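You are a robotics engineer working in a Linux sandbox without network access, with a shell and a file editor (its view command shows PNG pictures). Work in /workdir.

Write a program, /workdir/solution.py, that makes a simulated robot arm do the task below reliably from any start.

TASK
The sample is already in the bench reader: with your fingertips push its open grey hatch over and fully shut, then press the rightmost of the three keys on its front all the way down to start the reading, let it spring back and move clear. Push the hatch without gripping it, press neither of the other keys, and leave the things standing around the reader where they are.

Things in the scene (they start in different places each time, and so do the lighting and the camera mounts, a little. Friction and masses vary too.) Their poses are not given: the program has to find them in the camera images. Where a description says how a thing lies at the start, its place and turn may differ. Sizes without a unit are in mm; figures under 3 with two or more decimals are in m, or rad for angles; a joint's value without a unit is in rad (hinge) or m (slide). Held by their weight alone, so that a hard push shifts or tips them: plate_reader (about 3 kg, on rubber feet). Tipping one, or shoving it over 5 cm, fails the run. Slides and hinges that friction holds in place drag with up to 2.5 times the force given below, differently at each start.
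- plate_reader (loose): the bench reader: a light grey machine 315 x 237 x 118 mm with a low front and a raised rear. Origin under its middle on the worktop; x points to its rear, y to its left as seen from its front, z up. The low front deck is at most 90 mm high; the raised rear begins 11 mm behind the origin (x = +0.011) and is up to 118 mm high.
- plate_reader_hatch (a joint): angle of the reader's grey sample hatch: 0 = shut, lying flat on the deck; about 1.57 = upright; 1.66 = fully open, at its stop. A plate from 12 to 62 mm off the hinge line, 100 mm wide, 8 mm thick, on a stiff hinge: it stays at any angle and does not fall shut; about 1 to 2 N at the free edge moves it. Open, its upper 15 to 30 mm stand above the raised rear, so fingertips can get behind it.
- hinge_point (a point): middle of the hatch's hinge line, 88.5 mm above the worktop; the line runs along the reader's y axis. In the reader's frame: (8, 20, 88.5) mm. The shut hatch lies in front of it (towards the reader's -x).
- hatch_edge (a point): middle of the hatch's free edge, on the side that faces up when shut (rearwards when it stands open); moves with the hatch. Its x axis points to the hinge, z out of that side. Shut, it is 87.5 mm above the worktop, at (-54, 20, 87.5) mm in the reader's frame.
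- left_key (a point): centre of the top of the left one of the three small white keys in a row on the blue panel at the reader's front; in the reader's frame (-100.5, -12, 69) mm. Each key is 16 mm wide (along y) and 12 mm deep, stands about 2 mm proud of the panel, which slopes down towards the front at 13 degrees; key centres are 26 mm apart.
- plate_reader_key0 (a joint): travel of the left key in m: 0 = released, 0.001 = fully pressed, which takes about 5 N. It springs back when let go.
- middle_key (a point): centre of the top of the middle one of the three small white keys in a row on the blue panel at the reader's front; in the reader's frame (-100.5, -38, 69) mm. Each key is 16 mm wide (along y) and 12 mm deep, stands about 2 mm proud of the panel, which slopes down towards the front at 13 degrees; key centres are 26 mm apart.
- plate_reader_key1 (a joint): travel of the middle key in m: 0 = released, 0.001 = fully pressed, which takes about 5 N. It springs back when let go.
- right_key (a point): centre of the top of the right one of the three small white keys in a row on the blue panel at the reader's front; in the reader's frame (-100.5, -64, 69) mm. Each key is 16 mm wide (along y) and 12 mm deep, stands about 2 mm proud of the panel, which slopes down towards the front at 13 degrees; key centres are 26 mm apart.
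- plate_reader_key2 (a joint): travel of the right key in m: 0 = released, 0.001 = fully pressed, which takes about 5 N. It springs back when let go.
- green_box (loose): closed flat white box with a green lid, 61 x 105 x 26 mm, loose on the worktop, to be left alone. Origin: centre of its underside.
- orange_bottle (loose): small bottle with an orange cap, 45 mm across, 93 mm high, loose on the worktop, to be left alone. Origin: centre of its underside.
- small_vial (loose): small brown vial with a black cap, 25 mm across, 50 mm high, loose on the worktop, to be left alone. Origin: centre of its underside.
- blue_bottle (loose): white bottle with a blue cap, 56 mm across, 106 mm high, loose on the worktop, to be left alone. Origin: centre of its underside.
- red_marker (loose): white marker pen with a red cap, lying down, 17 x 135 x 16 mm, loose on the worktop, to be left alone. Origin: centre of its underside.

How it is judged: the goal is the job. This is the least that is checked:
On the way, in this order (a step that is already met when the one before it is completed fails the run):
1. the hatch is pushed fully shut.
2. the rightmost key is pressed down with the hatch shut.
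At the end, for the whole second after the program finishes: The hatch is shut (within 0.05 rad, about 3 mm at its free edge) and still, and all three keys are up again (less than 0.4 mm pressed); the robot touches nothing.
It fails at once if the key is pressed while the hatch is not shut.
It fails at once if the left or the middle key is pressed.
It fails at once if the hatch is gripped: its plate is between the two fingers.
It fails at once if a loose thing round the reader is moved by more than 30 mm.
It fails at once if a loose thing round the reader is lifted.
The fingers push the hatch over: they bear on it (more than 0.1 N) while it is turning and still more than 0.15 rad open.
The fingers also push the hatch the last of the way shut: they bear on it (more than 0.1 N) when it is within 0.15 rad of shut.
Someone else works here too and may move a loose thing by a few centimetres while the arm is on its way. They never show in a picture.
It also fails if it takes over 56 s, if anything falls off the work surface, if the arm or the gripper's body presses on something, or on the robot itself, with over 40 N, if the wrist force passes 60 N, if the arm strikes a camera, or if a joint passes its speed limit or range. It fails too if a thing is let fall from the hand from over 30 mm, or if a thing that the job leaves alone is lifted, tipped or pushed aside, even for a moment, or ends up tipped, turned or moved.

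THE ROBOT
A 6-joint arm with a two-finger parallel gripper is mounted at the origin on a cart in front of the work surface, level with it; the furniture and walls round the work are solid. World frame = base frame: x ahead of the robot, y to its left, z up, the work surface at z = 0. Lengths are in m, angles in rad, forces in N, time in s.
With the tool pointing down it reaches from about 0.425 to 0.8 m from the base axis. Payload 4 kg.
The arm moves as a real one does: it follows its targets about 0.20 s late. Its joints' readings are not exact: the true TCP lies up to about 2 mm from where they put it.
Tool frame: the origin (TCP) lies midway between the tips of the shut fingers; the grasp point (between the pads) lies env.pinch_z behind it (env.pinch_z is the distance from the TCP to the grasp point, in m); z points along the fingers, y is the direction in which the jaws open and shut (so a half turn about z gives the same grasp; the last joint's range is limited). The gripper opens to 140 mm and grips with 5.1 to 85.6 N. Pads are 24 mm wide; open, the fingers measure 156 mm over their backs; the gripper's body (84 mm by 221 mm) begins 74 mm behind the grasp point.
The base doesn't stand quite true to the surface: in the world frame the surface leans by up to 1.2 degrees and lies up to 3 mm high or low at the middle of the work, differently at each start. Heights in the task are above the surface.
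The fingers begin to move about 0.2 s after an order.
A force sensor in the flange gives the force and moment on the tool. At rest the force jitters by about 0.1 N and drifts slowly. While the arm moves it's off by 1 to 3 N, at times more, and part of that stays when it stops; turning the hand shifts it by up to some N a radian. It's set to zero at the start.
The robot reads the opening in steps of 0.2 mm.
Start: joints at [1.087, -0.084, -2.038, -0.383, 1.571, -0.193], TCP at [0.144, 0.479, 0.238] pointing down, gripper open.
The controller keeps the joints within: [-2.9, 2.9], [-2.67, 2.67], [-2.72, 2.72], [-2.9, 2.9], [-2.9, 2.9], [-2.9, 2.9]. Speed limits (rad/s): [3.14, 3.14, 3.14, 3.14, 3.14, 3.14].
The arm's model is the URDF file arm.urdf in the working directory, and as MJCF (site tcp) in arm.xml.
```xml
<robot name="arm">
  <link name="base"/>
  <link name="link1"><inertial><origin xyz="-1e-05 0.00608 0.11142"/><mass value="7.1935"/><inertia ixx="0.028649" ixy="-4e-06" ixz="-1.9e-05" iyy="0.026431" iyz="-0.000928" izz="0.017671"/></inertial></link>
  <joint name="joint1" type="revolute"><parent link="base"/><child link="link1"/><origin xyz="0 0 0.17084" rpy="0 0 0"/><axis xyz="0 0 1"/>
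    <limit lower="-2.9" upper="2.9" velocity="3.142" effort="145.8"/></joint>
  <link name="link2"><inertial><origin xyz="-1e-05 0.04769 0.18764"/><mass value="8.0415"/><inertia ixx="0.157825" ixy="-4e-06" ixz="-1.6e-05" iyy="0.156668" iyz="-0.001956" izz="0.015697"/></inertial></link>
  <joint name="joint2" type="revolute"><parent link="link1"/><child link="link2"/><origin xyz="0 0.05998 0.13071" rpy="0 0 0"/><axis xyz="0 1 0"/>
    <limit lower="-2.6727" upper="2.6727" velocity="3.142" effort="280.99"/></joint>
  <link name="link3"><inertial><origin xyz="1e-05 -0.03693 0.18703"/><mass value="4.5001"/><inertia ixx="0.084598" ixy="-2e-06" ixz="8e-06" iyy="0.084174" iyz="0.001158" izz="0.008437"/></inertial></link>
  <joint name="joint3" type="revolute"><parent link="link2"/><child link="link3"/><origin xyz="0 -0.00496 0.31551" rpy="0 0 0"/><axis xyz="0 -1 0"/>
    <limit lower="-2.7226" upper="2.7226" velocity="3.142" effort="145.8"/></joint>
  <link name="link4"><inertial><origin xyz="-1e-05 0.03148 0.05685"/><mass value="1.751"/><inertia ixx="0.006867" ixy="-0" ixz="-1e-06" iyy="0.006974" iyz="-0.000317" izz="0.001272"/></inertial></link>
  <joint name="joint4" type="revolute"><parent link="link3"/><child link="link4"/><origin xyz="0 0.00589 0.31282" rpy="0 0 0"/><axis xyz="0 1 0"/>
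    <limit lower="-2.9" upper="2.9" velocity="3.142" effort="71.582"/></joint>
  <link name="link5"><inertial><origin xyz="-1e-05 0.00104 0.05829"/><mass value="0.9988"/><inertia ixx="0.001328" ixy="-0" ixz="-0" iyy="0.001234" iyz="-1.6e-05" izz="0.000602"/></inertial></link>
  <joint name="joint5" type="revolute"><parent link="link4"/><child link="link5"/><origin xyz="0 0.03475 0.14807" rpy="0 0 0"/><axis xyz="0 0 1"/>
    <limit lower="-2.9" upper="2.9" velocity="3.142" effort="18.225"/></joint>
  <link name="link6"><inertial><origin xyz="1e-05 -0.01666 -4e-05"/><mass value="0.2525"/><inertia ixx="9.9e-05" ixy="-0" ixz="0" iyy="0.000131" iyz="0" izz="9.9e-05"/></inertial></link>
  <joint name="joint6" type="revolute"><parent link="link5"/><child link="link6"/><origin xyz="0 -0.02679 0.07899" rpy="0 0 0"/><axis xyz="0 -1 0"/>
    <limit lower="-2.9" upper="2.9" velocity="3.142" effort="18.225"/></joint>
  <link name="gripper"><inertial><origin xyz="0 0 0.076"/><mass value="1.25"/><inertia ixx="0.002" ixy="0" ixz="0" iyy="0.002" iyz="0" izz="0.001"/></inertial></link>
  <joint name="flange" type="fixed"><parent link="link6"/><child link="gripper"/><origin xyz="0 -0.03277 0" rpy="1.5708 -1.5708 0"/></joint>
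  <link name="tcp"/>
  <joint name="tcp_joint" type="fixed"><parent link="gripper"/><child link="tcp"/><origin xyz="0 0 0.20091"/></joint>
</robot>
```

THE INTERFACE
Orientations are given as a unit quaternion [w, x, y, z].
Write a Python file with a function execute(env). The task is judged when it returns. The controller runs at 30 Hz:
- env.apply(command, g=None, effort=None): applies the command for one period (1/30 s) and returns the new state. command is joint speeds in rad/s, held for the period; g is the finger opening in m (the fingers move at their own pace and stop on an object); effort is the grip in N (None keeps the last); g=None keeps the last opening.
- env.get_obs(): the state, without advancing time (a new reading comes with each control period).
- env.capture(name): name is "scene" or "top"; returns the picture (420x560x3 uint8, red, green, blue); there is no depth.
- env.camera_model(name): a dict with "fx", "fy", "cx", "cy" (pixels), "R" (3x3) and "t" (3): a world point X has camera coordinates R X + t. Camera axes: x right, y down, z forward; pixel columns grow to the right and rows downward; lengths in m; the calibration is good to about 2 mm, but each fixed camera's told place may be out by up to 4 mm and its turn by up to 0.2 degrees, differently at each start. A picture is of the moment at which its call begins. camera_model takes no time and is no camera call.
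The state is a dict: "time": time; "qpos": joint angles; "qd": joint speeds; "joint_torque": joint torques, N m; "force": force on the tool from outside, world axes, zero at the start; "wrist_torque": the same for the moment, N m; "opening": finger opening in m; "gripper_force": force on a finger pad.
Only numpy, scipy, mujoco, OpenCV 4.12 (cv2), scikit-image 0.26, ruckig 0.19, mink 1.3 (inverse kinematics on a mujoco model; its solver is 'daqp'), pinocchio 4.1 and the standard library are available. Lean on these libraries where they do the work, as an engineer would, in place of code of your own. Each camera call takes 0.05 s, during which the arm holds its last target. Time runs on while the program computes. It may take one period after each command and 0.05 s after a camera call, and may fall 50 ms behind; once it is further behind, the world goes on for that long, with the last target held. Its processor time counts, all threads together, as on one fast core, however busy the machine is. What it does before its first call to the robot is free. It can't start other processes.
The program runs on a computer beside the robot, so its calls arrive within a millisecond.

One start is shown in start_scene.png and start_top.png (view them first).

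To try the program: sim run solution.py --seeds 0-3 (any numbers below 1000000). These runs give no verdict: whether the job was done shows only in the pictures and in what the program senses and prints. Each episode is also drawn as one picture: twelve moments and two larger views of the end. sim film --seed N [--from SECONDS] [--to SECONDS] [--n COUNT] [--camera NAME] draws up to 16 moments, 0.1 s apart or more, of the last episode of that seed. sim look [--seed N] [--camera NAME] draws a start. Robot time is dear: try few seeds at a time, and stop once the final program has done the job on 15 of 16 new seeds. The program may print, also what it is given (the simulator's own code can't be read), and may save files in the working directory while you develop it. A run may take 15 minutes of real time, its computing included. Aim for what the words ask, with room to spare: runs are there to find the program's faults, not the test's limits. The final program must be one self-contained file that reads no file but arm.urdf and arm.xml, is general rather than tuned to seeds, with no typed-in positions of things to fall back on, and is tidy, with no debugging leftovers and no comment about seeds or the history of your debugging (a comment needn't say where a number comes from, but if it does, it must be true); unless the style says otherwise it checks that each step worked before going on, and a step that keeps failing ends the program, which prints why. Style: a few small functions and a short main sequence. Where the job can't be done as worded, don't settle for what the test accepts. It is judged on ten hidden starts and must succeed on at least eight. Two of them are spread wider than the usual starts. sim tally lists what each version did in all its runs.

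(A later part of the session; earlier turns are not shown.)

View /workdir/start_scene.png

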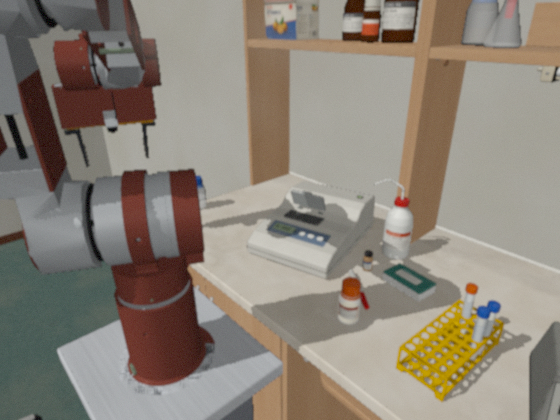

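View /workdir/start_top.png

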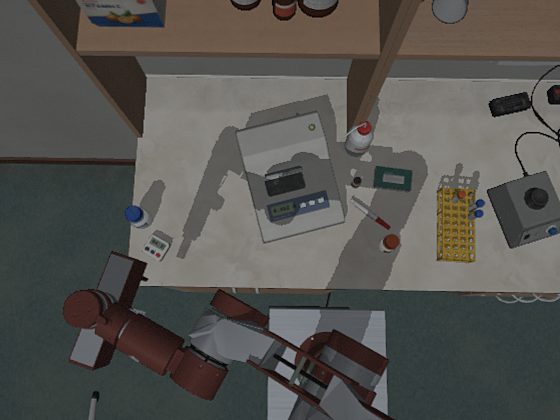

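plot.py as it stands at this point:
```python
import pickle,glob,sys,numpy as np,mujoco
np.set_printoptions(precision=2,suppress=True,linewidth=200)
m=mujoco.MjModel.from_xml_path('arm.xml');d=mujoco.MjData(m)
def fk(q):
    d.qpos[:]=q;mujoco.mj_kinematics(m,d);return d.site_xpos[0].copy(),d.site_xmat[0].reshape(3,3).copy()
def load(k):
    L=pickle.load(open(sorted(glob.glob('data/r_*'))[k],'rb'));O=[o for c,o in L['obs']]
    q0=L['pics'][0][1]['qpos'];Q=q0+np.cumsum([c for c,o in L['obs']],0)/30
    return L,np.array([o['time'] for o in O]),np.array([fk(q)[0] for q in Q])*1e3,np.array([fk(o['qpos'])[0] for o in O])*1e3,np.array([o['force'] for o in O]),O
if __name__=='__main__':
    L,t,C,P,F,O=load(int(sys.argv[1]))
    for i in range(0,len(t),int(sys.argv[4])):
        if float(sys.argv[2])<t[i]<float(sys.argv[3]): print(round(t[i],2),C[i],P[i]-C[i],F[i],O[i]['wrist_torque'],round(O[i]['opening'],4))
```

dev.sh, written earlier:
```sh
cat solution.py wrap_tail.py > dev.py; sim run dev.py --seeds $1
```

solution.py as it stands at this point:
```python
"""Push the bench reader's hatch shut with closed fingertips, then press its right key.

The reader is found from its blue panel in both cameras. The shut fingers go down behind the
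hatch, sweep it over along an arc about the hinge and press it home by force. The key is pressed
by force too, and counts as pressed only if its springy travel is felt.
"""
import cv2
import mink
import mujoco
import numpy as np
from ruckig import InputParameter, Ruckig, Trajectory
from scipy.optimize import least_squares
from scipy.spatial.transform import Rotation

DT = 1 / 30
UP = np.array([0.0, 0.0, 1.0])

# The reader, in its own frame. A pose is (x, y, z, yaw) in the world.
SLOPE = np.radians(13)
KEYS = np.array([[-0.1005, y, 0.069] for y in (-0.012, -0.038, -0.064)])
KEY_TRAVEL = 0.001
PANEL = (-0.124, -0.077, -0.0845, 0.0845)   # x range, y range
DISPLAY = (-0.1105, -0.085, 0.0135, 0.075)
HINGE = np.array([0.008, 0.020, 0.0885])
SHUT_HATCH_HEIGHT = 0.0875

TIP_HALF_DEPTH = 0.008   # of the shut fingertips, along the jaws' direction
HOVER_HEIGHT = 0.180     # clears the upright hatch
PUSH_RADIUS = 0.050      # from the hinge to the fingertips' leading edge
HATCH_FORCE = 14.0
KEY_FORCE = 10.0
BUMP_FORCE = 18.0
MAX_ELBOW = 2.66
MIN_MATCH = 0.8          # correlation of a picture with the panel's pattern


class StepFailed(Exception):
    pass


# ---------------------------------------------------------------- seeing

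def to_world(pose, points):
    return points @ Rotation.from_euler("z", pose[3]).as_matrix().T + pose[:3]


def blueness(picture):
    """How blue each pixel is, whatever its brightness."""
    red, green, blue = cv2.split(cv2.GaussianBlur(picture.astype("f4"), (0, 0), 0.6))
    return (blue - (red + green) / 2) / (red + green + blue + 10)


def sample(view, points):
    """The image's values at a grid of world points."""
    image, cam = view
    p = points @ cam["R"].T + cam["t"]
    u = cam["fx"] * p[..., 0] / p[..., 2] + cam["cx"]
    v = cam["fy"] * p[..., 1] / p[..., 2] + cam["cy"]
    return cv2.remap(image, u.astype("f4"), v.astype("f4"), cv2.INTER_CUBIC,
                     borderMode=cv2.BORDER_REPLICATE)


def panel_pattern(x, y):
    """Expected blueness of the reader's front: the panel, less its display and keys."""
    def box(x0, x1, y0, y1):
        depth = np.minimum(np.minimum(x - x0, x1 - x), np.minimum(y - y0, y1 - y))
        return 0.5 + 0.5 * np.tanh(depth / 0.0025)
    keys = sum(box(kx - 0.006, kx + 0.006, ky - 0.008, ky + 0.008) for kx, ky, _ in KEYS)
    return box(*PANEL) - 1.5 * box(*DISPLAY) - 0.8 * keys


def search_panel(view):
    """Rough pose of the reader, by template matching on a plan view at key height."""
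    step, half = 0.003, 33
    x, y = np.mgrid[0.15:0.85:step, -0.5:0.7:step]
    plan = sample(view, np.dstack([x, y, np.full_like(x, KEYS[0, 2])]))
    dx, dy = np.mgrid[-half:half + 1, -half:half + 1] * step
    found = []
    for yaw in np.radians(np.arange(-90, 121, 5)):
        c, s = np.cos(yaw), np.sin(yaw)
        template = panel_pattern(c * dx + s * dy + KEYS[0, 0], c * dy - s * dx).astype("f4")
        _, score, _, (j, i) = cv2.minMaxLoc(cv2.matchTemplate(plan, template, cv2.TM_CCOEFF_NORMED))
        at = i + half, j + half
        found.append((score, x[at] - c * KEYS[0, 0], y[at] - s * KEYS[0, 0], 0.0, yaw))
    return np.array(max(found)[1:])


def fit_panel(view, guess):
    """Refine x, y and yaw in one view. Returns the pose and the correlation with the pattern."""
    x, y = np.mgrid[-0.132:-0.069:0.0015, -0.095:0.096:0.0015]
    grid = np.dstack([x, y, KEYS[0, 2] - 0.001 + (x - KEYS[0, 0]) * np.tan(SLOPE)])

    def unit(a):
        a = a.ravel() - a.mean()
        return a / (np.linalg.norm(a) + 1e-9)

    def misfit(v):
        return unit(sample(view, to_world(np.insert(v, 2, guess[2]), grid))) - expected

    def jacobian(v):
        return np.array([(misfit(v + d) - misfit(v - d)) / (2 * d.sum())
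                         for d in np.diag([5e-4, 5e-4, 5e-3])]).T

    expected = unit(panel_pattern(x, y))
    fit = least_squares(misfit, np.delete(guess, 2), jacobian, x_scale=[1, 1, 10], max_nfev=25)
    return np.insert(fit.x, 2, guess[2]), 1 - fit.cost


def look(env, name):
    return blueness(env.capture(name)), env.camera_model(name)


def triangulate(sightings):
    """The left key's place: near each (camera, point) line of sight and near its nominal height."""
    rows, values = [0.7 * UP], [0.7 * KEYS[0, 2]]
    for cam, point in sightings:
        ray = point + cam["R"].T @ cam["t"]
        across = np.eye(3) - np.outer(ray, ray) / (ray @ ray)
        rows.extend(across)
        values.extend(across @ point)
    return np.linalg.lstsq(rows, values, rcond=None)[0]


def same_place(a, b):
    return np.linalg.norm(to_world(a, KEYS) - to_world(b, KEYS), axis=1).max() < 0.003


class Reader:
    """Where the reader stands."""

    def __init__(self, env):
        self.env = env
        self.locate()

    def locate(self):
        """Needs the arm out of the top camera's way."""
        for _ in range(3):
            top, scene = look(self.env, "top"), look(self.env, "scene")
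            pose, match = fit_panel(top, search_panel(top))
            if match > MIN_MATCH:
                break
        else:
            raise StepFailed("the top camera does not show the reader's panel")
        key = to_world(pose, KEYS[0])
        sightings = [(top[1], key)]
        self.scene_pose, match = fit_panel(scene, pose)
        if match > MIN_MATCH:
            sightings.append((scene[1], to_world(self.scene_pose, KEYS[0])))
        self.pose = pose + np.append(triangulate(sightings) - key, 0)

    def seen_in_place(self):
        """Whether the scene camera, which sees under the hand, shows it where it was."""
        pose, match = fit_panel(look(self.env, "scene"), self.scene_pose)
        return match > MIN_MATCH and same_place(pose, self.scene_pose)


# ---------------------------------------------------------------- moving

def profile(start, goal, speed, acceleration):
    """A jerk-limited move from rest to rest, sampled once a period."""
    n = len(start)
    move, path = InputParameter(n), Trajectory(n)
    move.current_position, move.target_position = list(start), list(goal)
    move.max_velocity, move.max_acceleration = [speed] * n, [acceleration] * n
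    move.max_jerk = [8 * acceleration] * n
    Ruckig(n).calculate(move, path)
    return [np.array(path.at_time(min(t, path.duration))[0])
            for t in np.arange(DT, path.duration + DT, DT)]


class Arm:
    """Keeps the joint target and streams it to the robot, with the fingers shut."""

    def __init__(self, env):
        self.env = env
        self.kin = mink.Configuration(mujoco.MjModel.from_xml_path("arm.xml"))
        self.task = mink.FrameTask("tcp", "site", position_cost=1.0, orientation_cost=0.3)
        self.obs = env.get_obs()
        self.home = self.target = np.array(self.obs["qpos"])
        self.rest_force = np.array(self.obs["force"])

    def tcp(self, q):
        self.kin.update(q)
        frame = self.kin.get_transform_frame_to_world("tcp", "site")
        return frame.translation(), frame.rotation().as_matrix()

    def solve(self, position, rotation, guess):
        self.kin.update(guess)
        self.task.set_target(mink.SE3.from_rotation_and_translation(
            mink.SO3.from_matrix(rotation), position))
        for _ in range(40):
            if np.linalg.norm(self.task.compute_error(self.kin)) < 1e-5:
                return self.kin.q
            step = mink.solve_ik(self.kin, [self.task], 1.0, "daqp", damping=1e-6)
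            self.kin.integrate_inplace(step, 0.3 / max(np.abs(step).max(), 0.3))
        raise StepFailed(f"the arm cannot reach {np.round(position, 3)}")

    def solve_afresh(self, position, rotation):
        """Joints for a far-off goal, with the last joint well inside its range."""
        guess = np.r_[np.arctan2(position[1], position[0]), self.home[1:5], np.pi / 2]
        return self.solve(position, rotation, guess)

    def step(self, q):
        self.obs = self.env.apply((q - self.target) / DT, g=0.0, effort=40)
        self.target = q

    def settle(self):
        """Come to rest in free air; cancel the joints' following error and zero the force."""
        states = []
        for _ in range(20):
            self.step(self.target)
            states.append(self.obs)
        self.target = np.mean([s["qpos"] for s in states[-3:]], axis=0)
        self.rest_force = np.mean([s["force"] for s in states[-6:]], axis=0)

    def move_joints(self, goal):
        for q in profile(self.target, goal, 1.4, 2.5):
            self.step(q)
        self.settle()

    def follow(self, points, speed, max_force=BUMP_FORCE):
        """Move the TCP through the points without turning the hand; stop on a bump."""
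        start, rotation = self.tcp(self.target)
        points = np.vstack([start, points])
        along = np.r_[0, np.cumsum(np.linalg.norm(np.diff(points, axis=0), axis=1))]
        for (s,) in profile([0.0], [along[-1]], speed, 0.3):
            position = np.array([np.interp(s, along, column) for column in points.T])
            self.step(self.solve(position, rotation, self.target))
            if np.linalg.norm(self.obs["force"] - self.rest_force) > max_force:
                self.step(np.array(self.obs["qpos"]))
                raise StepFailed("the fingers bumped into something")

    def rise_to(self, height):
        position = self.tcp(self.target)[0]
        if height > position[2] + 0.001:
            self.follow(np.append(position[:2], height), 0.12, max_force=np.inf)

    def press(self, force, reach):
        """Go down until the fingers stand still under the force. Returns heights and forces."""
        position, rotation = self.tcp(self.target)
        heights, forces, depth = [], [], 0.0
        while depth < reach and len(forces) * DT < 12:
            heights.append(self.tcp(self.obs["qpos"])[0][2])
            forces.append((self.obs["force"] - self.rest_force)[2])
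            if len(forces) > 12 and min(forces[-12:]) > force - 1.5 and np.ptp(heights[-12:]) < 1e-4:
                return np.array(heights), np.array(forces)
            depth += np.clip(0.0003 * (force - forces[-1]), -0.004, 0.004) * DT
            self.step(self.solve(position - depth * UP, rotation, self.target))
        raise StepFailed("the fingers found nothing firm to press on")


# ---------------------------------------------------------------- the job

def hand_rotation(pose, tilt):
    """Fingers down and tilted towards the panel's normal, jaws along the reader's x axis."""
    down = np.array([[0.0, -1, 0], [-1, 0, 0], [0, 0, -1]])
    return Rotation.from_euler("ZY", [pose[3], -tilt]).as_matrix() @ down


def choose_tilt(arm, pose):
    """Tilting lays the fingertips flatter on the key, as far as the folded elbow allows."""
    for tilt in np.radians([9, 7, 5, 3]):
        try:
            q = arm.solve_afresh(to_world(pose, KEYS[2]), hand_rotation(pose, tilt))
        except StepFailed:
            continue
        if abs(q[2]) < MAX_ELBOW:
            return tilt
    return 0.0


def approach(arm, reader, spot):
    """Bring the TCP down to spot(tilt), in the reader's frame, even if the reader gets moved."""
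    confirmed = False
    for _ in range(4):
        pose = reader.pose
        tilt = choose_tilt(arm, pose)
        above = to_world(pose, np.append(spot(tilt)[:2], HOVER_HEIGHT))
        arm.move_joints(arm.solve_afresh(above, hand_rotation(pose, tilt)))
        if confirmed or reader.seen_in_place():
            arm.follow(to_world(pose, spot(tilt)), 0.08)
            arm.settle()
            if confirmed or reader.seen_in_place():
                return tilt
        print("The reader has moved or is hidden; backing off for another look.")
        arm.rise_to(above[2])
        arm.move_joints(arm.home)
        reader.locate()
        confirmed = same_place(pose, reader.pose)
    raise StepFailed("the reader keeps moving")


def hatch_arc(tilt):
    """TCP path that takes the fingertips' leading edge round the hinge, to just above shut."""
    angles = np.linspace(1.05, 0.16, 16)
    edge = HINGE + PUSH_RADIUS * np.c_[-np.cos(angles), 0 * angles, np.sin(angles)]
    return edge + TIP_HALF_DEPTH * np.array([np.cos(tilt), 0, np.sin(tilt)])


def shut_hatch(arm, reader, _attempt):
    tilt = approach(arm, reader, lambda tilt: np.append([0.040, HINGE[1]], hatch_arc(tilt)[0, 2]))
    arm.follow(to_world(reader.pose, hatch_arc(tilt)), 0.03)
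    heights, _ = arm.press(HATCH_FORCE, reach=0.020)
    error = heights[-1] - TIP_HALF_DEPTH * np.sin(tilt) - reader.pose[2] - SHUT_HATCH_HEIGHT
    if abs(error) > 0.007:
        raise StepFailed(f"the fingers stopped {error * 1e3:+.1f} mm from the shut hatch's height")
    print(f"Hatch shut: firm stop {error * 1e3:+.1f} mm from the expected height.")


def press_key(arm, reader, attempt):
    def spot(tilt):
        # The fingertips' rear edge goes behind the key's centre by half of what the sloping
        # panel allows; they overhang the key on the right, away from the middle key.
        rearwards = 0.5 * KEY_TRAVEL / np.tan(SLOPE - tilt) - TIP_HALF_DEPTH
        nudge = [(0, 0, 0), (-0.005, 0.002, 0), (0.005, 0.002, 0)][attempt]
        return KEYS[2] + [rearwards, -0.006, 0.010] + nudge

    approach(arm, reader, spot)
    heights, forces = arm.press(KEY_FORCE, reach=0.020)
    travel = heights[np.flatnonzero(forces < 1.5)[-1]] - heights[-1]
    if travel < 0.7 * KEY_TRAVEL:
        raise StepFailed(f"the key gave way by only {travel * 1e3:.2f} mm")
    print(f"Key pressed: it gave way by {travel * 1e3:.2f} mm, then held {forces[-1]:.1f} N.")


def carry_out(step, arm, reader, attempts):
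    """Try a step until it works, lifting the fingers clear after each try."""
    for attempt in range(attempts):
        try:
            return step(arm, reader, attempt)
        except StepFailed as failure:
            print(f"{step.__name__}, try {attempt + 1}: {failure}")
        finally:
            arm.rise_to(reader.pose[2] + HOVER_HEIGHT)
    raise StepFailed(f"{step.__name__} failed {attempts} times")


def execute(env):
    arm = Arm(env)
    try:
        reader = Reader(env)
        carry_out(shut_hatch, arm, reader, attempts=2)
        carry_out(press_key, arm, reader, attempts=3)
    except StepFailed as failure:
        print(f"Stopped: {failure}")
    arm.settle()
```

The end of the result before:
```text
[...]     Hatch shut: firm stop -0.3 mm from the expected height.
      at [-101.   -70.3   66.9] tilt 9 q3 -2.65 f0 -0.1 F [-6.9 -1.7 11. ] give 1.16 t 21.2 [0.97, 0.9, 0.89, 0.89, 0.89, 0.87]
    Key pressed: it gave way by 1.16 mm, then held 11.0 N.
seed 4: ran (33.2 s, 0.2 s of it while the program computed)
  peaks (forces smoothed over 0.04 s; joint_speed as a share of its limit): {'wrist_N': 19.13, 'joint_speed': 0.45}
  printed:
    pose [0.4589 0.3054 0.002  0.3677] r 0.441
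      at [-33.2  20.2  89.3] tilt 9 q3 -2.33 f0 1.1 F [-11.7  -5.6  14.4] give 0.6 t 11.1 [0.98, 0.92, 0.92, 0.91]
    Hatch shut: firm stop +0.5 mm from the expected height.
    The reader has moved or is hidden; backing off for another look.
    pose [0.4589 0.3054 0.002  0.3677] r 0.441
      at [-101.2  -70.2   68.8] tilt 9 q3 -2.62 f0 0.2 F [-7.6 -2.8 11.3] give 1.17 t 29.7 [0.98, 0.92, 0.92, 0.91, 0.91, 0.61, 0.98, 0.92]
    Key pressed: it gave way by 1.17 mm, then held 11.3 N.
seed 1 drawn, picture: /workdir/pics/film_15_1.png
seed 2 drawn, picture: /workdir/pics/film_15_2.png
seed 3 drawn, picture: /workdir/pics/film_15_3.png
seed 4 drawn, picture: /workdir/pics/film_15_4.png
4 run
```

```bash
cd /workdir; python3 - <<'E'
import pickle,glob,numpy as np,cv2
T=[]
for f in sorted(glob.glob('data/r_*'))[-4:]:
    L=pickle.load(open(f,'rb')); P=[p for n,t,p,m in L['pics'] if n=='scene']
    for p in (P[2],P[4]):
        a=p[150:280,170:320]; b=a.astype('f4'); b=cv2.GaussianBlur(b,(0,0),.6)
        m=(b[...,0]>1.3*b[...,1]); o=a.copy(); o[m]=(0,255,0)
        T+=[cv2.resize(x,None,fx=3,fy=3) for x in (a,o)]
cv2.imwrite('o.png',np.vstack([np.hstack(T[i:i+4]) for i in range(0,len(T),4)])[...,::-1])
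E
```

View /workdir/o.png

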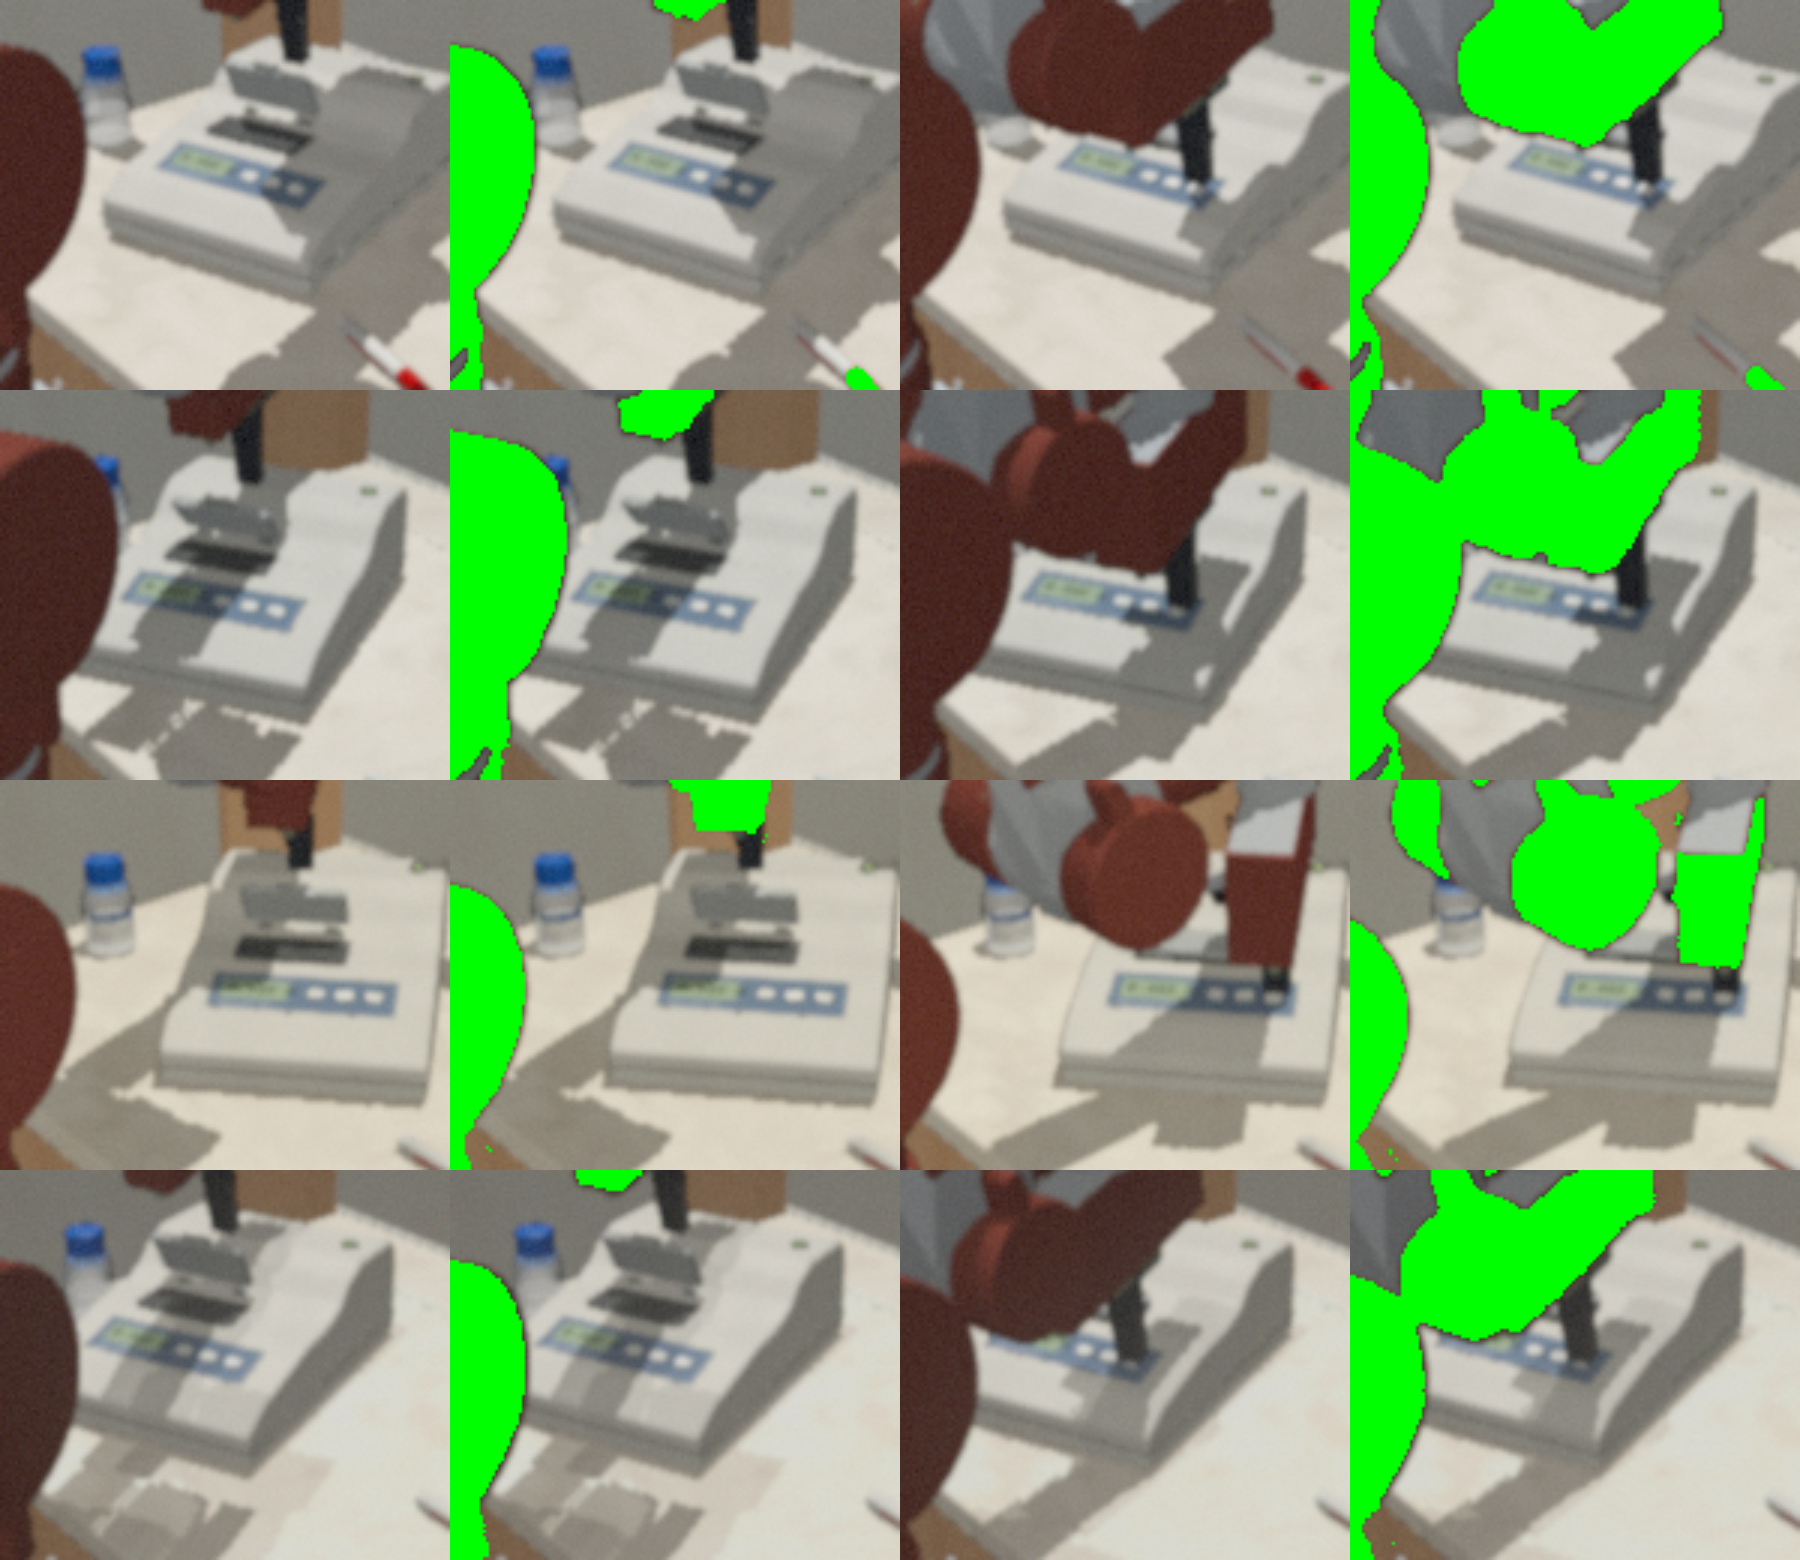

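```bash
cd /workdir; python3 - <<'E'
s=open('solution.py').read()
def rep(a,b):
    global s
    assert s.count(a)==1,a
    s=s.replace(a,b)
rep(s[s.index('def blueness'):s.index('    p = points @ cam')],'''def look(env, name):
    """A picture as blueness regardless of brightness, with a mask of the red arm."""
    red, green, blue = cv2.split(cv2.GaussianBlur(env.capture(name).astype("f4"), (0, 0), 0.6))
    blueness = (blue - (red + green) / 2) / (red + green + blue + 10)
    hidden = cv2.dilate((red > 1.3 * green).astype("f4"), np.ones((5, 5)))
    return View(blueness, hidden, env.camera_model(name))


def sample(image, cam, points):
    """The image's values at a grid of world points."""
''')
rep('''def look(env, name):
    return blueness(env.capture(name)), env.camera_model(name)


''','')
rep('import cv2\n','from collections import namedtuple\n\nimport cv2\n')
rep('''

class StepFailed''','''
View = namedtuple("View", "blueness hidden cam")


class StepFailed''')
rep('plan = sample(view, ','plan = sample(view.blueness, view.cam, ')
rep('''
    def unit(a):
        a = a.ravel() - a.mean()
''','''    visible = sample(view.hidden, view.cam, to_world(guess, grid)) < 0.5
    if visible.mean() < 0.5:
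        return guess, 0.0

    def unit(a):
        a = a[visible] - a[visible].mean()
''')
rep('''        return unit(sample(view, to_world(np.insert(v, 2, guess[2]), grid))) - expected''',
'''        points = to_world(np.insert(v, 2, guess[2]), grid)
        return unit(sample(view.blueness, view.cam, points)) - expected''')
rep('top[1]','top.cam');rep('scene[1]','scene.cam')
rep(s[s.index('        position, rotation = self.tcp(self.target)\n        heights'):s.index('        raise StepFailed("the fingers found nothing')],
'''        position, rotation = self.tcp(self.target)
        lowest = position[2] - reach
        heights, forces = [], []
        while position[2] > lowest and len(forces) * DT < 12:
            felt = self.obs["force"] - self.rest_force
            heights.append(self.tcp(self.obs["qpos"])[0][2])
            forces.append(felt[2])
            if len(forces) > 12 and min(forces[-12:]) > force - 1.5 and np.ptp(heights[-12:]) < 1e-4:
                return np.array(heights), np.array(forces)
            excess = felt - force * UP
            # Give way to sideways forces above the sensor's error, so as not to shove the reader.
            excess[:2] -= np.clip(excess[:2], -2.0, 2.0)
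            position = position + np.clip(0.0003 * excess, -0.004, 0.004) * DT
            self.step(self.solve(position, rotation, self.target))
''')
rep('''    travel = heights[np.flatnonzero(forces < 1.5)[-1]] - heights[-1]''',
'''    touch = np.flatnonzero(forces < np.median(forces[:20]) + 1.5)[-1]
    travel = heights[touch] - heights[-1]''')
open('solution.py','w').write(s)
E
cat > off.py <<'E'
# offline: are displaced readers rejected, and undisplaced ones accepted, under the arm's occlusion?
import pickle,glob,numpy as np,solution as S
rng=np.random.default_rng(0)
class E:
    def __init__(s,d): s.d=d
    def capture(s,n): return s.d[n][0]
    def camera_model(s,n): return s.d[n][1]
for f in sorted(glob.glob('data/r_*'))[-4:]:
    L=pickle.load(open(f,'rb'));P=L['pics'];e=E({n:(p,m) for n,t,p,m in P[:2]});r=S.Reader(e);p0=r.scene_pose.copy()
    ok=[];bad=0
    for n,t,p,m in P[2:6]:
        e.d['scene']=(p,m);r.scene_pose=p0;ok.append((r.seen_in_place(),round(S.fit_panel(S.look(e,'scene'),p0)[1],2)))
        for k in range(40):
            a=rng.uniform(0,7);d=rng.uniform(.006,.05);r.scene_pose=p0+[d*np.cos(a),d*np.sin(a),0,0];bad+=r.seen_in_place()
    print(ok,bad)
E
python3 off.py; bash dev.sh 4-9
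```

```text
[(np.True_, np.float64(0.91)), (np.True_, np.float64(0.91)), (np.True_, np.float64(0.91)), (np.True_, np.float64(0.89))] 0
[(np.True_, np.float64(0.9)), (np.True_, np.float64(0.9)), (np.True_, np.float64(0.89)), (np.True_, np.float64(0.87))] 0
[(np.True_, np.float64(0.91)), (np.True_, np.float64(0.91)), (np.True_, np.float64(0.9)), (np.True_, np.float64(0.9))] 0
[(np.True_, np.float64(0.92)), (np.True_, np.float64(0.92)), (np.True_, np.float64(0.91)), (np.True_, np.float64(0.85))] 0
seed 4: ran (26.67 s, 0.11 s of it while the program computed)
  peaks (forces smoothed over 0.04 s; joint_speed as a share of its limit): {'wrist_N': 14.16, 'joint_speed': 0.45}
  printed:
    pose [0.4589 0.3054 0.002  0.3677] r 0.441
      at [-33.6  20.1  89.3] tilt 9 q3 -2.34 f0 1.1 F [-3.4 -1.8 12.6] give 0.52 t 13.6 [0.98, 0.92, 0.92, 0.92]
    Hatch shut: firm stop +0.6 mm from the expected height.
      at [-101.2  -70.2   68.8] tilt 9 q3 -2.62 f0 0.0 F [-6.7 -2.3 10. ] give 1.22 t 23.1 [0.98, 0.92, 0.92, 0.92, 0.91, 0.83]
    Key pressed: it gave way by 1.22 mm, then held 10.0 N.
seed 5: ran (30.09 s, 0.09 s of it while the program computed)
  peaks (forces smoothed over 0.04 s; joint_speed as a share of its limit): {'wrist_N': 15.33, 'joint_speed': 0.44}
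  printed:
    pose [5.147e-01 2.400e-01 3.000e-04 3.949e-01] r 0.469
      at [-33.5  20.1  89.5] tilt 9 q3 -2.31 f0 0.8 F [-3.1 -1.6 12.9] give 0.46 t 14.3 [0.98, 0.92, 0.92, 0.92]
    Hatch shut: firm stop +0.8 mm from the expected height.
      at [-101.3  -70.1   67.2] tilt 9 q3 -2.53 f0 0.1 F [-2.8 -1.2  8.7] give 0.88 t 26.5 [0.98, 0.92, 0.92, 0.92, 0.9, 0.88]
    Key pressed: it gave way by 0.88 mm, then held 8.7 N.
seed 6: ran (27.14 s, 0.11 s of it while the program computed)
  peaks (forces smoothed over 0.04 s; joint_speed as a share of its limit): {'wrist_N': 14.56, 'joint_speed': 0.44}
  printed:
    pose [0.4759 0.2285 0.0033 0.4407] r 0.432
      at [-33.5  20.   88.2] tilt 9 q3 -2.44 f0 1.3 F [-3.3 -2.3 13.2] give 0.4 t 13.8 [0.97, 0.93, 0.93, 0.93]
    Hatch shut: firm stop -0.5 mm from the expected height.
      at [-101.1  -70.2   68. ] tilt 9 q3 -2.64 f0 0.2 F [-5.1 -0.9  9.4] give 0.85 t 23.6 [0.97, 0.93, 0.93, 0.93, 0.93, 0.88]
    Key pressed: it gave way by 0.85 mm, then held 9.4 N.
seed 7: ran (24.94 s, 0.11 s of it while the program computed)
  peaks (forces smoothed over 0.04 s; joint_speed as a share of its limit): {'wrist_N': 14.07, 'joint_speed': 0.45}
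  printed:
    pose [5.216e-01 2.656e-01 2.000e-04 3.723e-01] r 0.482
      at [-33.4  20.1  92.8] tilt 9 q3 -2.23 f0 1.3 F [-3.  -0.9 12.9] give 0.4 t 12.7 [0.97, 0.92, 0.91, 0.91]
    Hatch shut: firm stop +4.0 mm from the expected height.
      at [-101.1  -70.2   71. ] tilt 9 q3 -2.48 f0 0.1 F [-5.9 -2.   9.4] give 1.0 t 21.4 [0.97, 0.92, 0.91, 0.91, 0.91, 0.84]
    Key pressed: it gave way by 1.00 mm, then held 9.4 N.
seed 8: ran (30.46 s, 0.09 s of it while the program computed)
  peaks (forces smoothed over 0.04 s; joint_speed as a share of its limit): {'wrist_N': 14.11, 'joint_speed': 0.44}
  printed:
    pose [0.4958 0.3629 0.0008 0.6249] r 0.517
      at [-33.5  20.   87.1] tilt 9 q3 -2.14 f0 1.1 F [-3.  -2.2 12.9] give 0.49 t 14.6 [0.97, 0.91, 0.91, 0.91]
    Hatch shut: firm stop -1.6 mm from the expected height.
      at [-101.3  -70.2   66.8] tilt 9 q3 -2.35 f0 -0.1 F [-3.2 -2.   9. ] give 1.03 t 26.9 [0.97, 0.91, 0.91, 0.91, 0.9, 0.86]
    Key pressed: it gave way by 1.03 mm, then held 9.0 N.
seed 9: ran (28.69 s, 0.09 s of it while the program computed)
  peaks (forces smoothed over 0.04 s; joint_speed as a share of its limit): {'wrist_N': 13.92, 'joint_speed': 0.44}
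  printed:
    pose [5.319e-01 3.138e-01 2.000e-04 6.195e-01] r 0.528
      at [-33.5  20.   85.8] tilt 9 q3 -2.14 f0 0.6 F [-3.  -2.5 12.7] give 0.47 t 15.0 [0.97, 0.89, 0.9, 0.9]
    Hatch shut: firm stop -3.0 mm from the expected height.
      at [-101.1  -70.3   66.7] tilt 9 q3 -2.31 f0 -0.1 F [-6.6 -2.2  8.9] give 0.97 t 25.1 [0.97, 0.89, 0.9, 0.9, 0.89, 0.88]
    Key pressed: it gave way by 0.97 mm, then held 8.9 N.
seed 4 drawn, picture: /workdir/pics/film_21_4.png
seed 5 drawn, picture: /workdir/pics/film_21_5.png
seed 6 drawn, picture: /workdir/pics/film_21_6.png
seed 7 drawn, picture: /workdir/pics/film_21_7.png
seed 8 drawn, picture: /workdir/pics/film_21_8.png
seed 9 drawn, picture: /workdir/pics/film_21_9.png
6 run
```

```bash
cd /workdir; cat > curves.py <<'E'
import sys,numpy as np,cv2
from plot import load
N=int(sys.argv[1]);T=[]
for k in range(-N,0):
    L,t,C,P,F,O=load(k); im=np.full((300,420,3),255,'u1')
    for g in range(0,420,100): im[:,g]=200
    for g in range(0,300,100): im[299-g]=200
    i=np.argmin(P[:,2]); j=np.flatnonzero((P[:i,2]>115))
    j=j[np.argmax(np.diff(j)[::-1]>1)*-1-2] if 0 else None
    low=np.flatnonzero(P[:,2]<110); segs=np.split(low,np.flatnonzero(np.diff(low)>1)+1)
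    for s,col in zip(segs,[(255,0,0),(0,0,255),(0,160,0),(0,0,0)]):
        i=s[np.argmin(P[s,2])]; f0=F[s[0]-25:s[0]-15,2].mean() if col[0] else F[s[25]:s[35],2].mean()
        for a in s:
            cv2.circle(im,(int(400-(P[a,2]-P[i,2])*200),int(280-(F[a,2]-f0)*20)),2,col,-1 if a<=i else 1)
    T.append(im)
while len(T)%4:T.append(T[0]*0)
cv2.imwrite('o.png',np.vstack([np.hstack(T[i:i+4]) for i in range(0,len(T),4)]))
E
python3 curves.py 10
```

View /workdir/o.png

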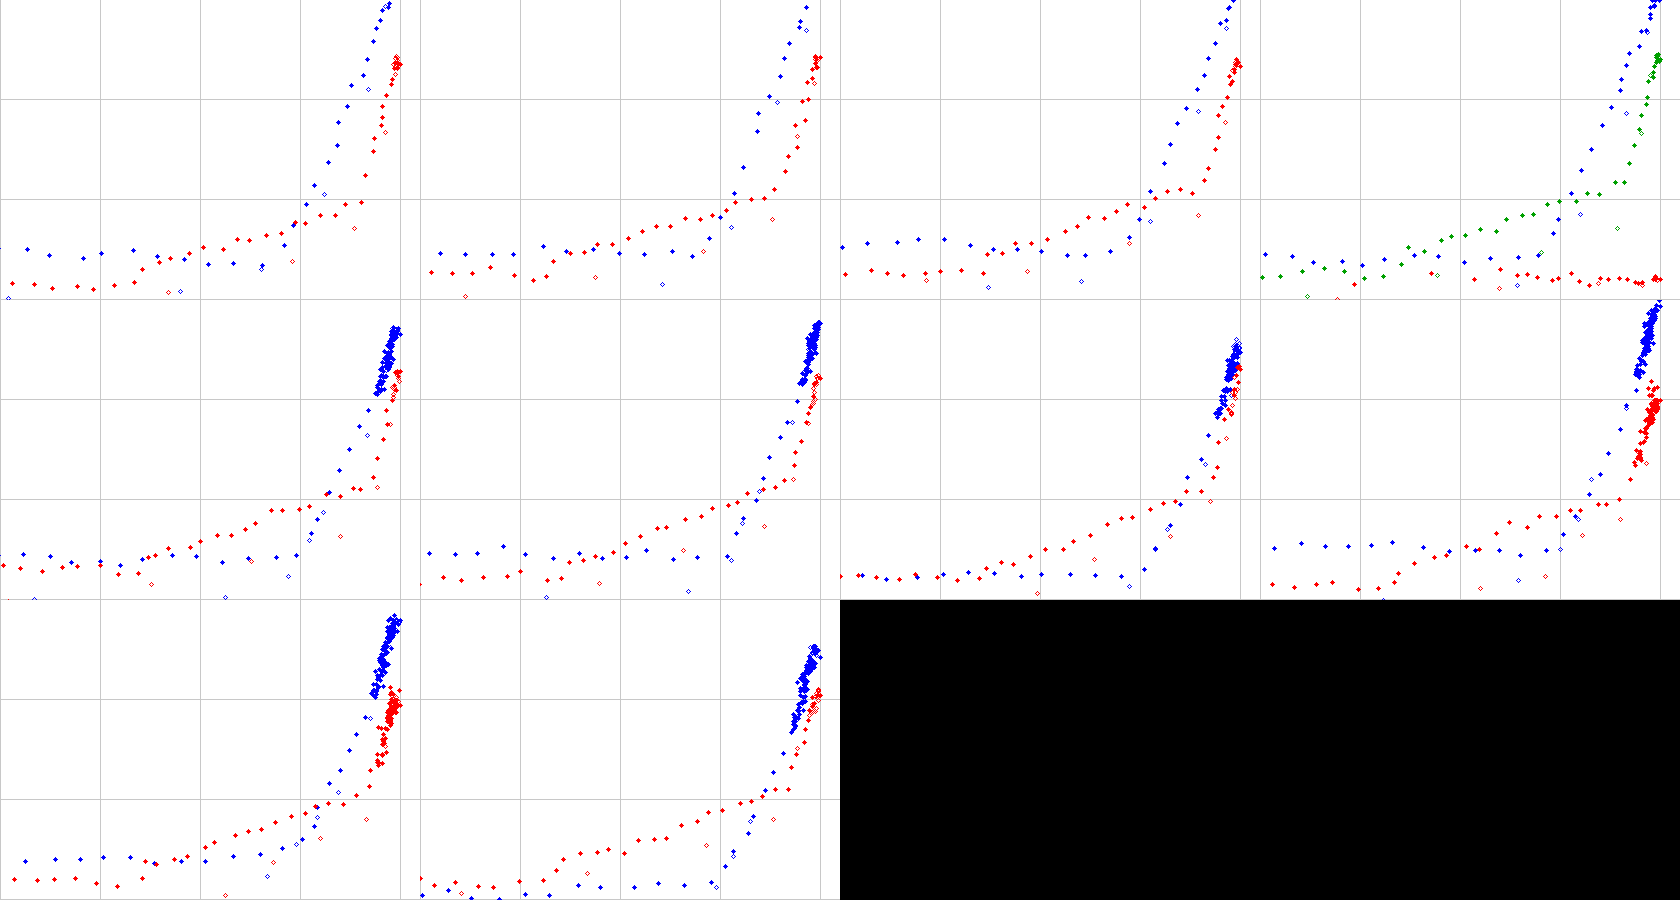

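```bash
cd /workdir; sed -i 's/np.median(forces\[:20\]) + 1.5/np.median(forces[:20]) + 1.0/; s/np.clip(excess\[:2\], -2.0, 2.0)/np.clip(excess[:2], -4.0, 4.0)/; s/len(forces) \* DT < 12/len(forces) * DT < 15/' solution.py
cat > inject.py <<'E'

_loc0=Reader.locate; _n=[0]; _ap=approach; _k=[0]
def _bad(s):
    _loc0(s); _n[0]+=1
    if _n[0]==1:
        d=np.array([-.025,.02,0,0.05]); s.pose=s.pose+d; s.scene_pose=s.scene_pose+d
Reader.locate=_bad
def approach(arm,reader,spot):
    _k[0]+=1
    return _ap(arm,reader,(lambda t: spot(t)+[0,-.022,0]) if _k[0]==2 else spot)
E
cat solution.py inject.py wrap_tail.py > dev_inject.py; sim run dev_inject.py --seeds 10; bash dev.sh 11-14
```

```text
seed 10: ran (46.02 s, 0.2 s of it while the program computed)
  peaks (forces smoothed over 0.04 s; joint_speed as a share of its limit): {'wrist_N': 15.28, 'joint_speed': 0.44}
  printed:
    pose [0.5524 0.2955 0.0027 0.622 ] r 0.541
    The reader has moved or is hidden; backing off for another look.
    pose [0.5774 0.2755 0.0027 0.5719] r 0.553
      at [-33.5  20.   87.1] tilt 9 q3 -2.04 f0 1.9 F [-5.  -2.8 12.8] give 0.37 t 19.4 [0.97, 0.92, 0.58, 0.97, 0.92, 0.92, 0.91]
    Hatch shut: firm stop -1.7 mm from the expected height.
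      at [-101.4  -92.4   64.2] tilt 9 q3 -2.19 f0 -0.0 F [-5.  -1.2  8.9] give 0.31 t 32.1 [0.97, 0.92, 0.58, 0.97, 0.92, 0.92, 0.91, 0.92, 0.91]
    press_key, try 1: the key gave way by only 0.36 mm
      at [-106.   -67.9   65.3] tilt 9 q3 -2.23 f0 -0.2 F [-7.5 -1.8  9.4] give 0.96 t 42.5 [0.97, 0.92, 0.58, 0.97, 0.92, 0.92, 0.91, 0.92, 0.91, 0.92, 0.87]
    Key pressed: it gave way by 1.03 mm, then held 9.4 N.
seed 10 drawn, picture: /workdir/pics/film_22_10.png
1 run
seed 11: ran (28.15 s, 0.12 s of it while the program computed)
  peaks (forces smoothed over 0.04 s; joint_speed as a share of its limit): {'wrist_N': 16.01, 'joint_speed': 0.45}
  printed:
    pose [ 0.5113  0.2229 -0.0021  0.287 ] r 0.453
      at [-33.5  20.   87.9] tilt 9 q3 -2.33 f0 0.7 F [-4.9 -2.1 13. ] give 0.56 t 14.3 [0.96, 0.89, 0.89, 0.89]
    Hatch shut: firm stop -0.9 mm from the expected height.
      at [-101.   -70.2   66.6] tilt 9 q3 -2.57 f0 0.0 F [-7.4 -1.3 10.3] give 1.08 t 24.6 [0.96, 0.89, 0.89, 0.89, 0.89, 0.91]
    Key pressed: it gave way by 1.30 mm, then held 10.3 N.
seed 12: ran (25.31 s, 0.11 s of it while the program computed)
  peaks (forces smoothed over 0.04 s; joint_speed as a share of its limit): {'wrist_N': 16.39, 'joint_speed': 0.45}
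  printed:
    pose [ 0.4879  0.2846 -0.0019  0.3528] r 0.457
      at [-33.5  20.   90.7] tilt 9 q3 -2.29 f0 1.2 F [-5.2 -3.8 12.9] give 0.48 t 13.1 [0.97, 0.89, 0.88, 0.89]
    Hatch shut: firm stop +1.9 mm from the expected height.
      at [-101.1  -70.2   71.3] tilt 9 q3 -2.56 f0 0.3 F [-7.3 -2.5 10.5] give 0.98 t 21.8 [0.97, 0.89, 0.88, 0.89, 0.88, 0.83]
    Key pressed: it gave way by 1.21 mm, then held 10.5 N.
seed 13: ran (27.41 s, 0.11 s of it while the program computed)
  peaks (forces smoothed over 0.04 s; joint_speed as a share of its limit): {'wrist_N': 15.71, 'joint_speed': 0.44}
  printed:
    pose [5.470e-01 2.127e-01 3.000e-04 3.863e-01] r 0.492
      at [-33.5  20.   88.3] tilt 9 q3 -2.24 f0 1.2 F [-5.3 -1.5 12.9] give 0.45 t 14.0 [0.97, 0.91, 0.91, 0.9]
    Hatch shut: firm stop -0.5 mm from the expected height.
      at [-101.1  -70.2   67.8] tilt 9 q3 -2.44 f0 0.1 F [-7.8 -0.7 10.3] give 1.12 t 23.9 [0.97, 0.91, 0.91, 0.9, 0.9, 0.89]
    Key pressed: it gave way by 1.25 mm, then held 10.3 N.
seed 14: ran (26.87 s, 0.1 s of it while the program computed)
  peaks (forces smoothed over 0.04 s; joint_speed as a share of its limit): {'wrist_N': 16.54, 'joint_speed': 0.44}
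  printed:
    pose [ 4.488e-01  3.336e-01 -1.000e-04  6.640e-01] r 0.465
      at [-33.4  20.   87.3] tilt 9 q3 -2.34 f0 0.7 F [-5.4 -3.6 12.9] give 0.44 t 13.5 [0.97, 0.92, 0.89, 0.9]
    Hatch shut: firm stop -1.5 mm from the expected height.
      at [-101.1  -70.3   68.1] tilt 9 q3 -2.53 f0 0.1 F [-6.5 -1.8 10.7] give 1.16 t 23.3 [0.97, 0.92, 0.89, 0.9, 0.9, 0.86]
    Key pressed: it gave way by 1.30 mm, then held 10.7 N.
seed 11 drawn, picture: /workdir/pics/film_26_11.png
seed 12 drawn, picture: /workdir/pics/film_26_12.png
seed 13 drawn, picture: /workdir/pics/film_26_13.png
seed 14 drawn, picture: /workdir/pics/film_26_14.png
4 run
```

```bash
cd /workdir; python3 plot.py -1 7.5 14.5 6; sed -i 's/^MIN_MATCH = 0.8  /MIN_MATCH = 0.75 /' solution.py; sed -i 's/\[-4:\]/[-11:]/' off.py; python3 off.py | sed 's/np.float64//g; s/np.//g'
```

```text
7.54 [504.14 218.18  99.02] [ 8.42  2.2  12.69] [5.2  0.93 3.55] [-0.09  0.38 -0.17] 0.0004
7.74 [502.54 217.54  93.33] [ 7.87  1.97 12.78] [5.18 0.94 3.06] [-0.09  0.45 -0.16] 0.0004
7.94 [501.99 217.33  90.42] [ 6.88  1.6  10.05] [4.88 0.96 2.5 ] [-0.05  0.42 -0.15] 0.0004
8.14 [501.98 217.32  89.78] [6.44 1.42 8.32] [4.92 1.01 2.02] [-0.03  0.43 -0.15] 0.0004
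8.34 [501.97 217.32  89.02] [6.46 1.38 8.27] [4.91 1.28 1.81] [-0.06  0.44 -0.16] 0.0004
8.54 [501.97 217.32  88.26] [6.44 1.35 8.21] [5.31 0.91 2.  ] [-0.07  0.44 -0.16] 0.0004
8.74 [501.96 217.32  87.5 ] [6.44 1.33 8.18] [5.   0.65 2.27] [-0.09  0.48 -0.16] 0.0004
8.94 [501.95 217.32  86.75] [6.46 1.3  8.16] [4.85 0.85 1.88] [-0.1   0.45 -0.16] 0.0004
9.14 [501.94 217.32  85.98] [6.45 1.32 8.15] [4.98 0.77 2.08] [-0.11  0.45 -0.16] 0.0004
9.34 [501.94 217.31  85.21] [6.47 1.29 8.16] [4.67 0.66 1.5 ] [-0.14  0.46 -0.15] 0.0004
9.54 [501.93 217.31  84.42] [6.5  1.29 8.18] [4.6  0.35 1.49] [-0.13  0.49 -0.16] 0.0004
9.74 [501.92 217.31  83.65] [6.51 1.31 8.17] [4.96 0.76 2.23] [-0.14  0.48 -0.17] 0.0004
9.94 [501.92 217.31  82.89] [6.5  1.28 8.12] [5.14 0.99 2.05] [-0.13  0.48 -0.17] 0.0004
10.14 [501.91 217.31  82.14] [6.5  1.28 8.1 ] [4.99 0.46 1.69] [-0.13  0.49 -0.16] 0.0004
10.34 [501.9  217.31  81.36] [6.51 1.3  8.12] [4.65 1.14 2.06] [-0.14  0.47 -0.16] 0.0004
10.54 [501.89 217.31  80.62] [6.61 1.35 8.28] [2.09 0.04 4.74] [-0.27  0.95 -0.14] 0.0004
10.74 [501.77 217.3   80.17] [6.84 1.41 8.46] [-2.65 -1.47 10.07] [-0.53  1.93 -0.13] 0.0006
10.94 [501.43 217.3   79.97] [7.22 1.41 8.59] [-4.16 -1.82 12.35] [-0.61  2.23 -0.13] 0.0006
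11.14 [501.08 217.3   79.82] [7.52 1.42 8.76] [-2.68 -1.12 11.66] [-0.53  1.94 -0.13] 0.0006
11.34 [500.82 217.3   79.61] [7.73 1.38 8.98] [-1.26 -1.04 10.89] [-0.43  1.61 -0.13] 0.0006
11.54 [500.63 217.3   79.39] [7.89 1.38 9.2 ] [-0.81 -0.83 10.68] [-0.4   1.48 -0.13] 0.0006
11.74 [500.44 217.3   79.17] [8.06 1.38 9.4 ] [-1.01 -0.83 11.63] [-0.39  1.45 -0.13] 0.0006
11.94 [500.26 217.3   79.  ] [8.26 1.39 9.59] [-0.76 -0.85 12.05] [-0.38  1.42 -0.13] 0.0004
12.14 [500.09 217.3   78.83] [8.42 1.39 9.74] [-0.67 -0.94 11.93] [-0.37  1.36 -0.14] 0.0004
12.34 [499.92 217.29  78.68] [8.56 1.38 9.88] [-0.14 -0.7  12.16] [-0.35  1.3  -0.14] 0.0004
12.54 [499.78 217.29  78.54] [ 8.7   1.36 10.02] [-0.44 -0.5  12.66] [-0.33  1.24 -0.14] 0.0004
12.74 [499.65 217.29  78.41] [ 8.8   1.38 10.13] [ 0.21 -0.52 12.69] [-0.31  1.19 -0.14] 0.0004
12.94 [499.53 217.29  78.29] [ 8.93  1.38 10.26] [ 0.15 -0.49 12.92] [-0.29  1.16 -0.15] 0.0004
13.14 [499.41 217.29  78.19] [ 9.04  1.37 10.35] [ 0.37 -0.53 13.1 ] [-0.28  1.1  -0.14] 0.0004
13.34 [499.32 217.29  78.1 ] [ 9.12  1.36 10.44] [ 0.68 -0.45 13.54] [-0.29  1.02 -0.15] 0.0004
13.54 [499.24 217.29  78.02] [ 9.2   1.37 10.53] [ 0.85 -0.73 13.47] [-0.28  0.99 -0.15] 0.0004
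13.74 [499.16 217.29  77.94] [ 9.27  1.37 10.6 ] [ 1.07 -0.71 13.83] [-0.28  0.97 -0.16] 0.0004
13.94 [499.09 217.29  77.87] [ 9.34  1.36 10.68] [ 0.94 -0.69 13.89] [-0.3   0.93 -0.16] 0.0004
14.14 [499.08 217.29  78.79] [9.35 1.35 9.75] [ 1.25 -0.69 13.59] [-0.28  0.88 -0.15] 0.0004
14.34 [499.17 217.31  88.94] [8.42 1.04 0.04] [8.94 2.03 2.6 ] [ 0.07 -0.42 -0.2 ] 0.0004
[(True_, (0.92)), (True_, (0.92)), (True_, (0.91)), (True_, (0.83))] 0
[(True_, (0.91)), (True_, (0.91)), (True_, (0.91)), (True_, (0.84))] 0
[(True_, (0.93)), (True_, (0.93)), (True_, (0.93)), (True_, (0.88))] 0
[(True_, (0.92)), (True_, (0.92)), (True_, (0.9)), (True_, (0.88))] 0
[(True_, (0.91)), (True_, (0.91)), (True_, (0.9)), (True_, (0.86))] 0
[(True_, (0.9)), (True_, (0.9)), (True_, (0.89)), (True_, (0.88))] 0
[(True_, (0.92)), (False_, (0.97)), (True_, (0.92)), (True_, (0.92))] 0
[(True_, (0.88)), (True_, (0.89)), (True_, (0.88)), (True_, (0.83))] 0
[(True_, (0.89)), (True_, (0.89)), (True_, (0.89)), (True_, (0.91))] 0
[(True_, (0.89)), (True_, (0.9)), (True_, (0.9)), (True_, (0.86))] 0
[(True_, (0.91)), (True_, (0.9)), (True_, (0.9)), (True_, (0.89))] 0
```

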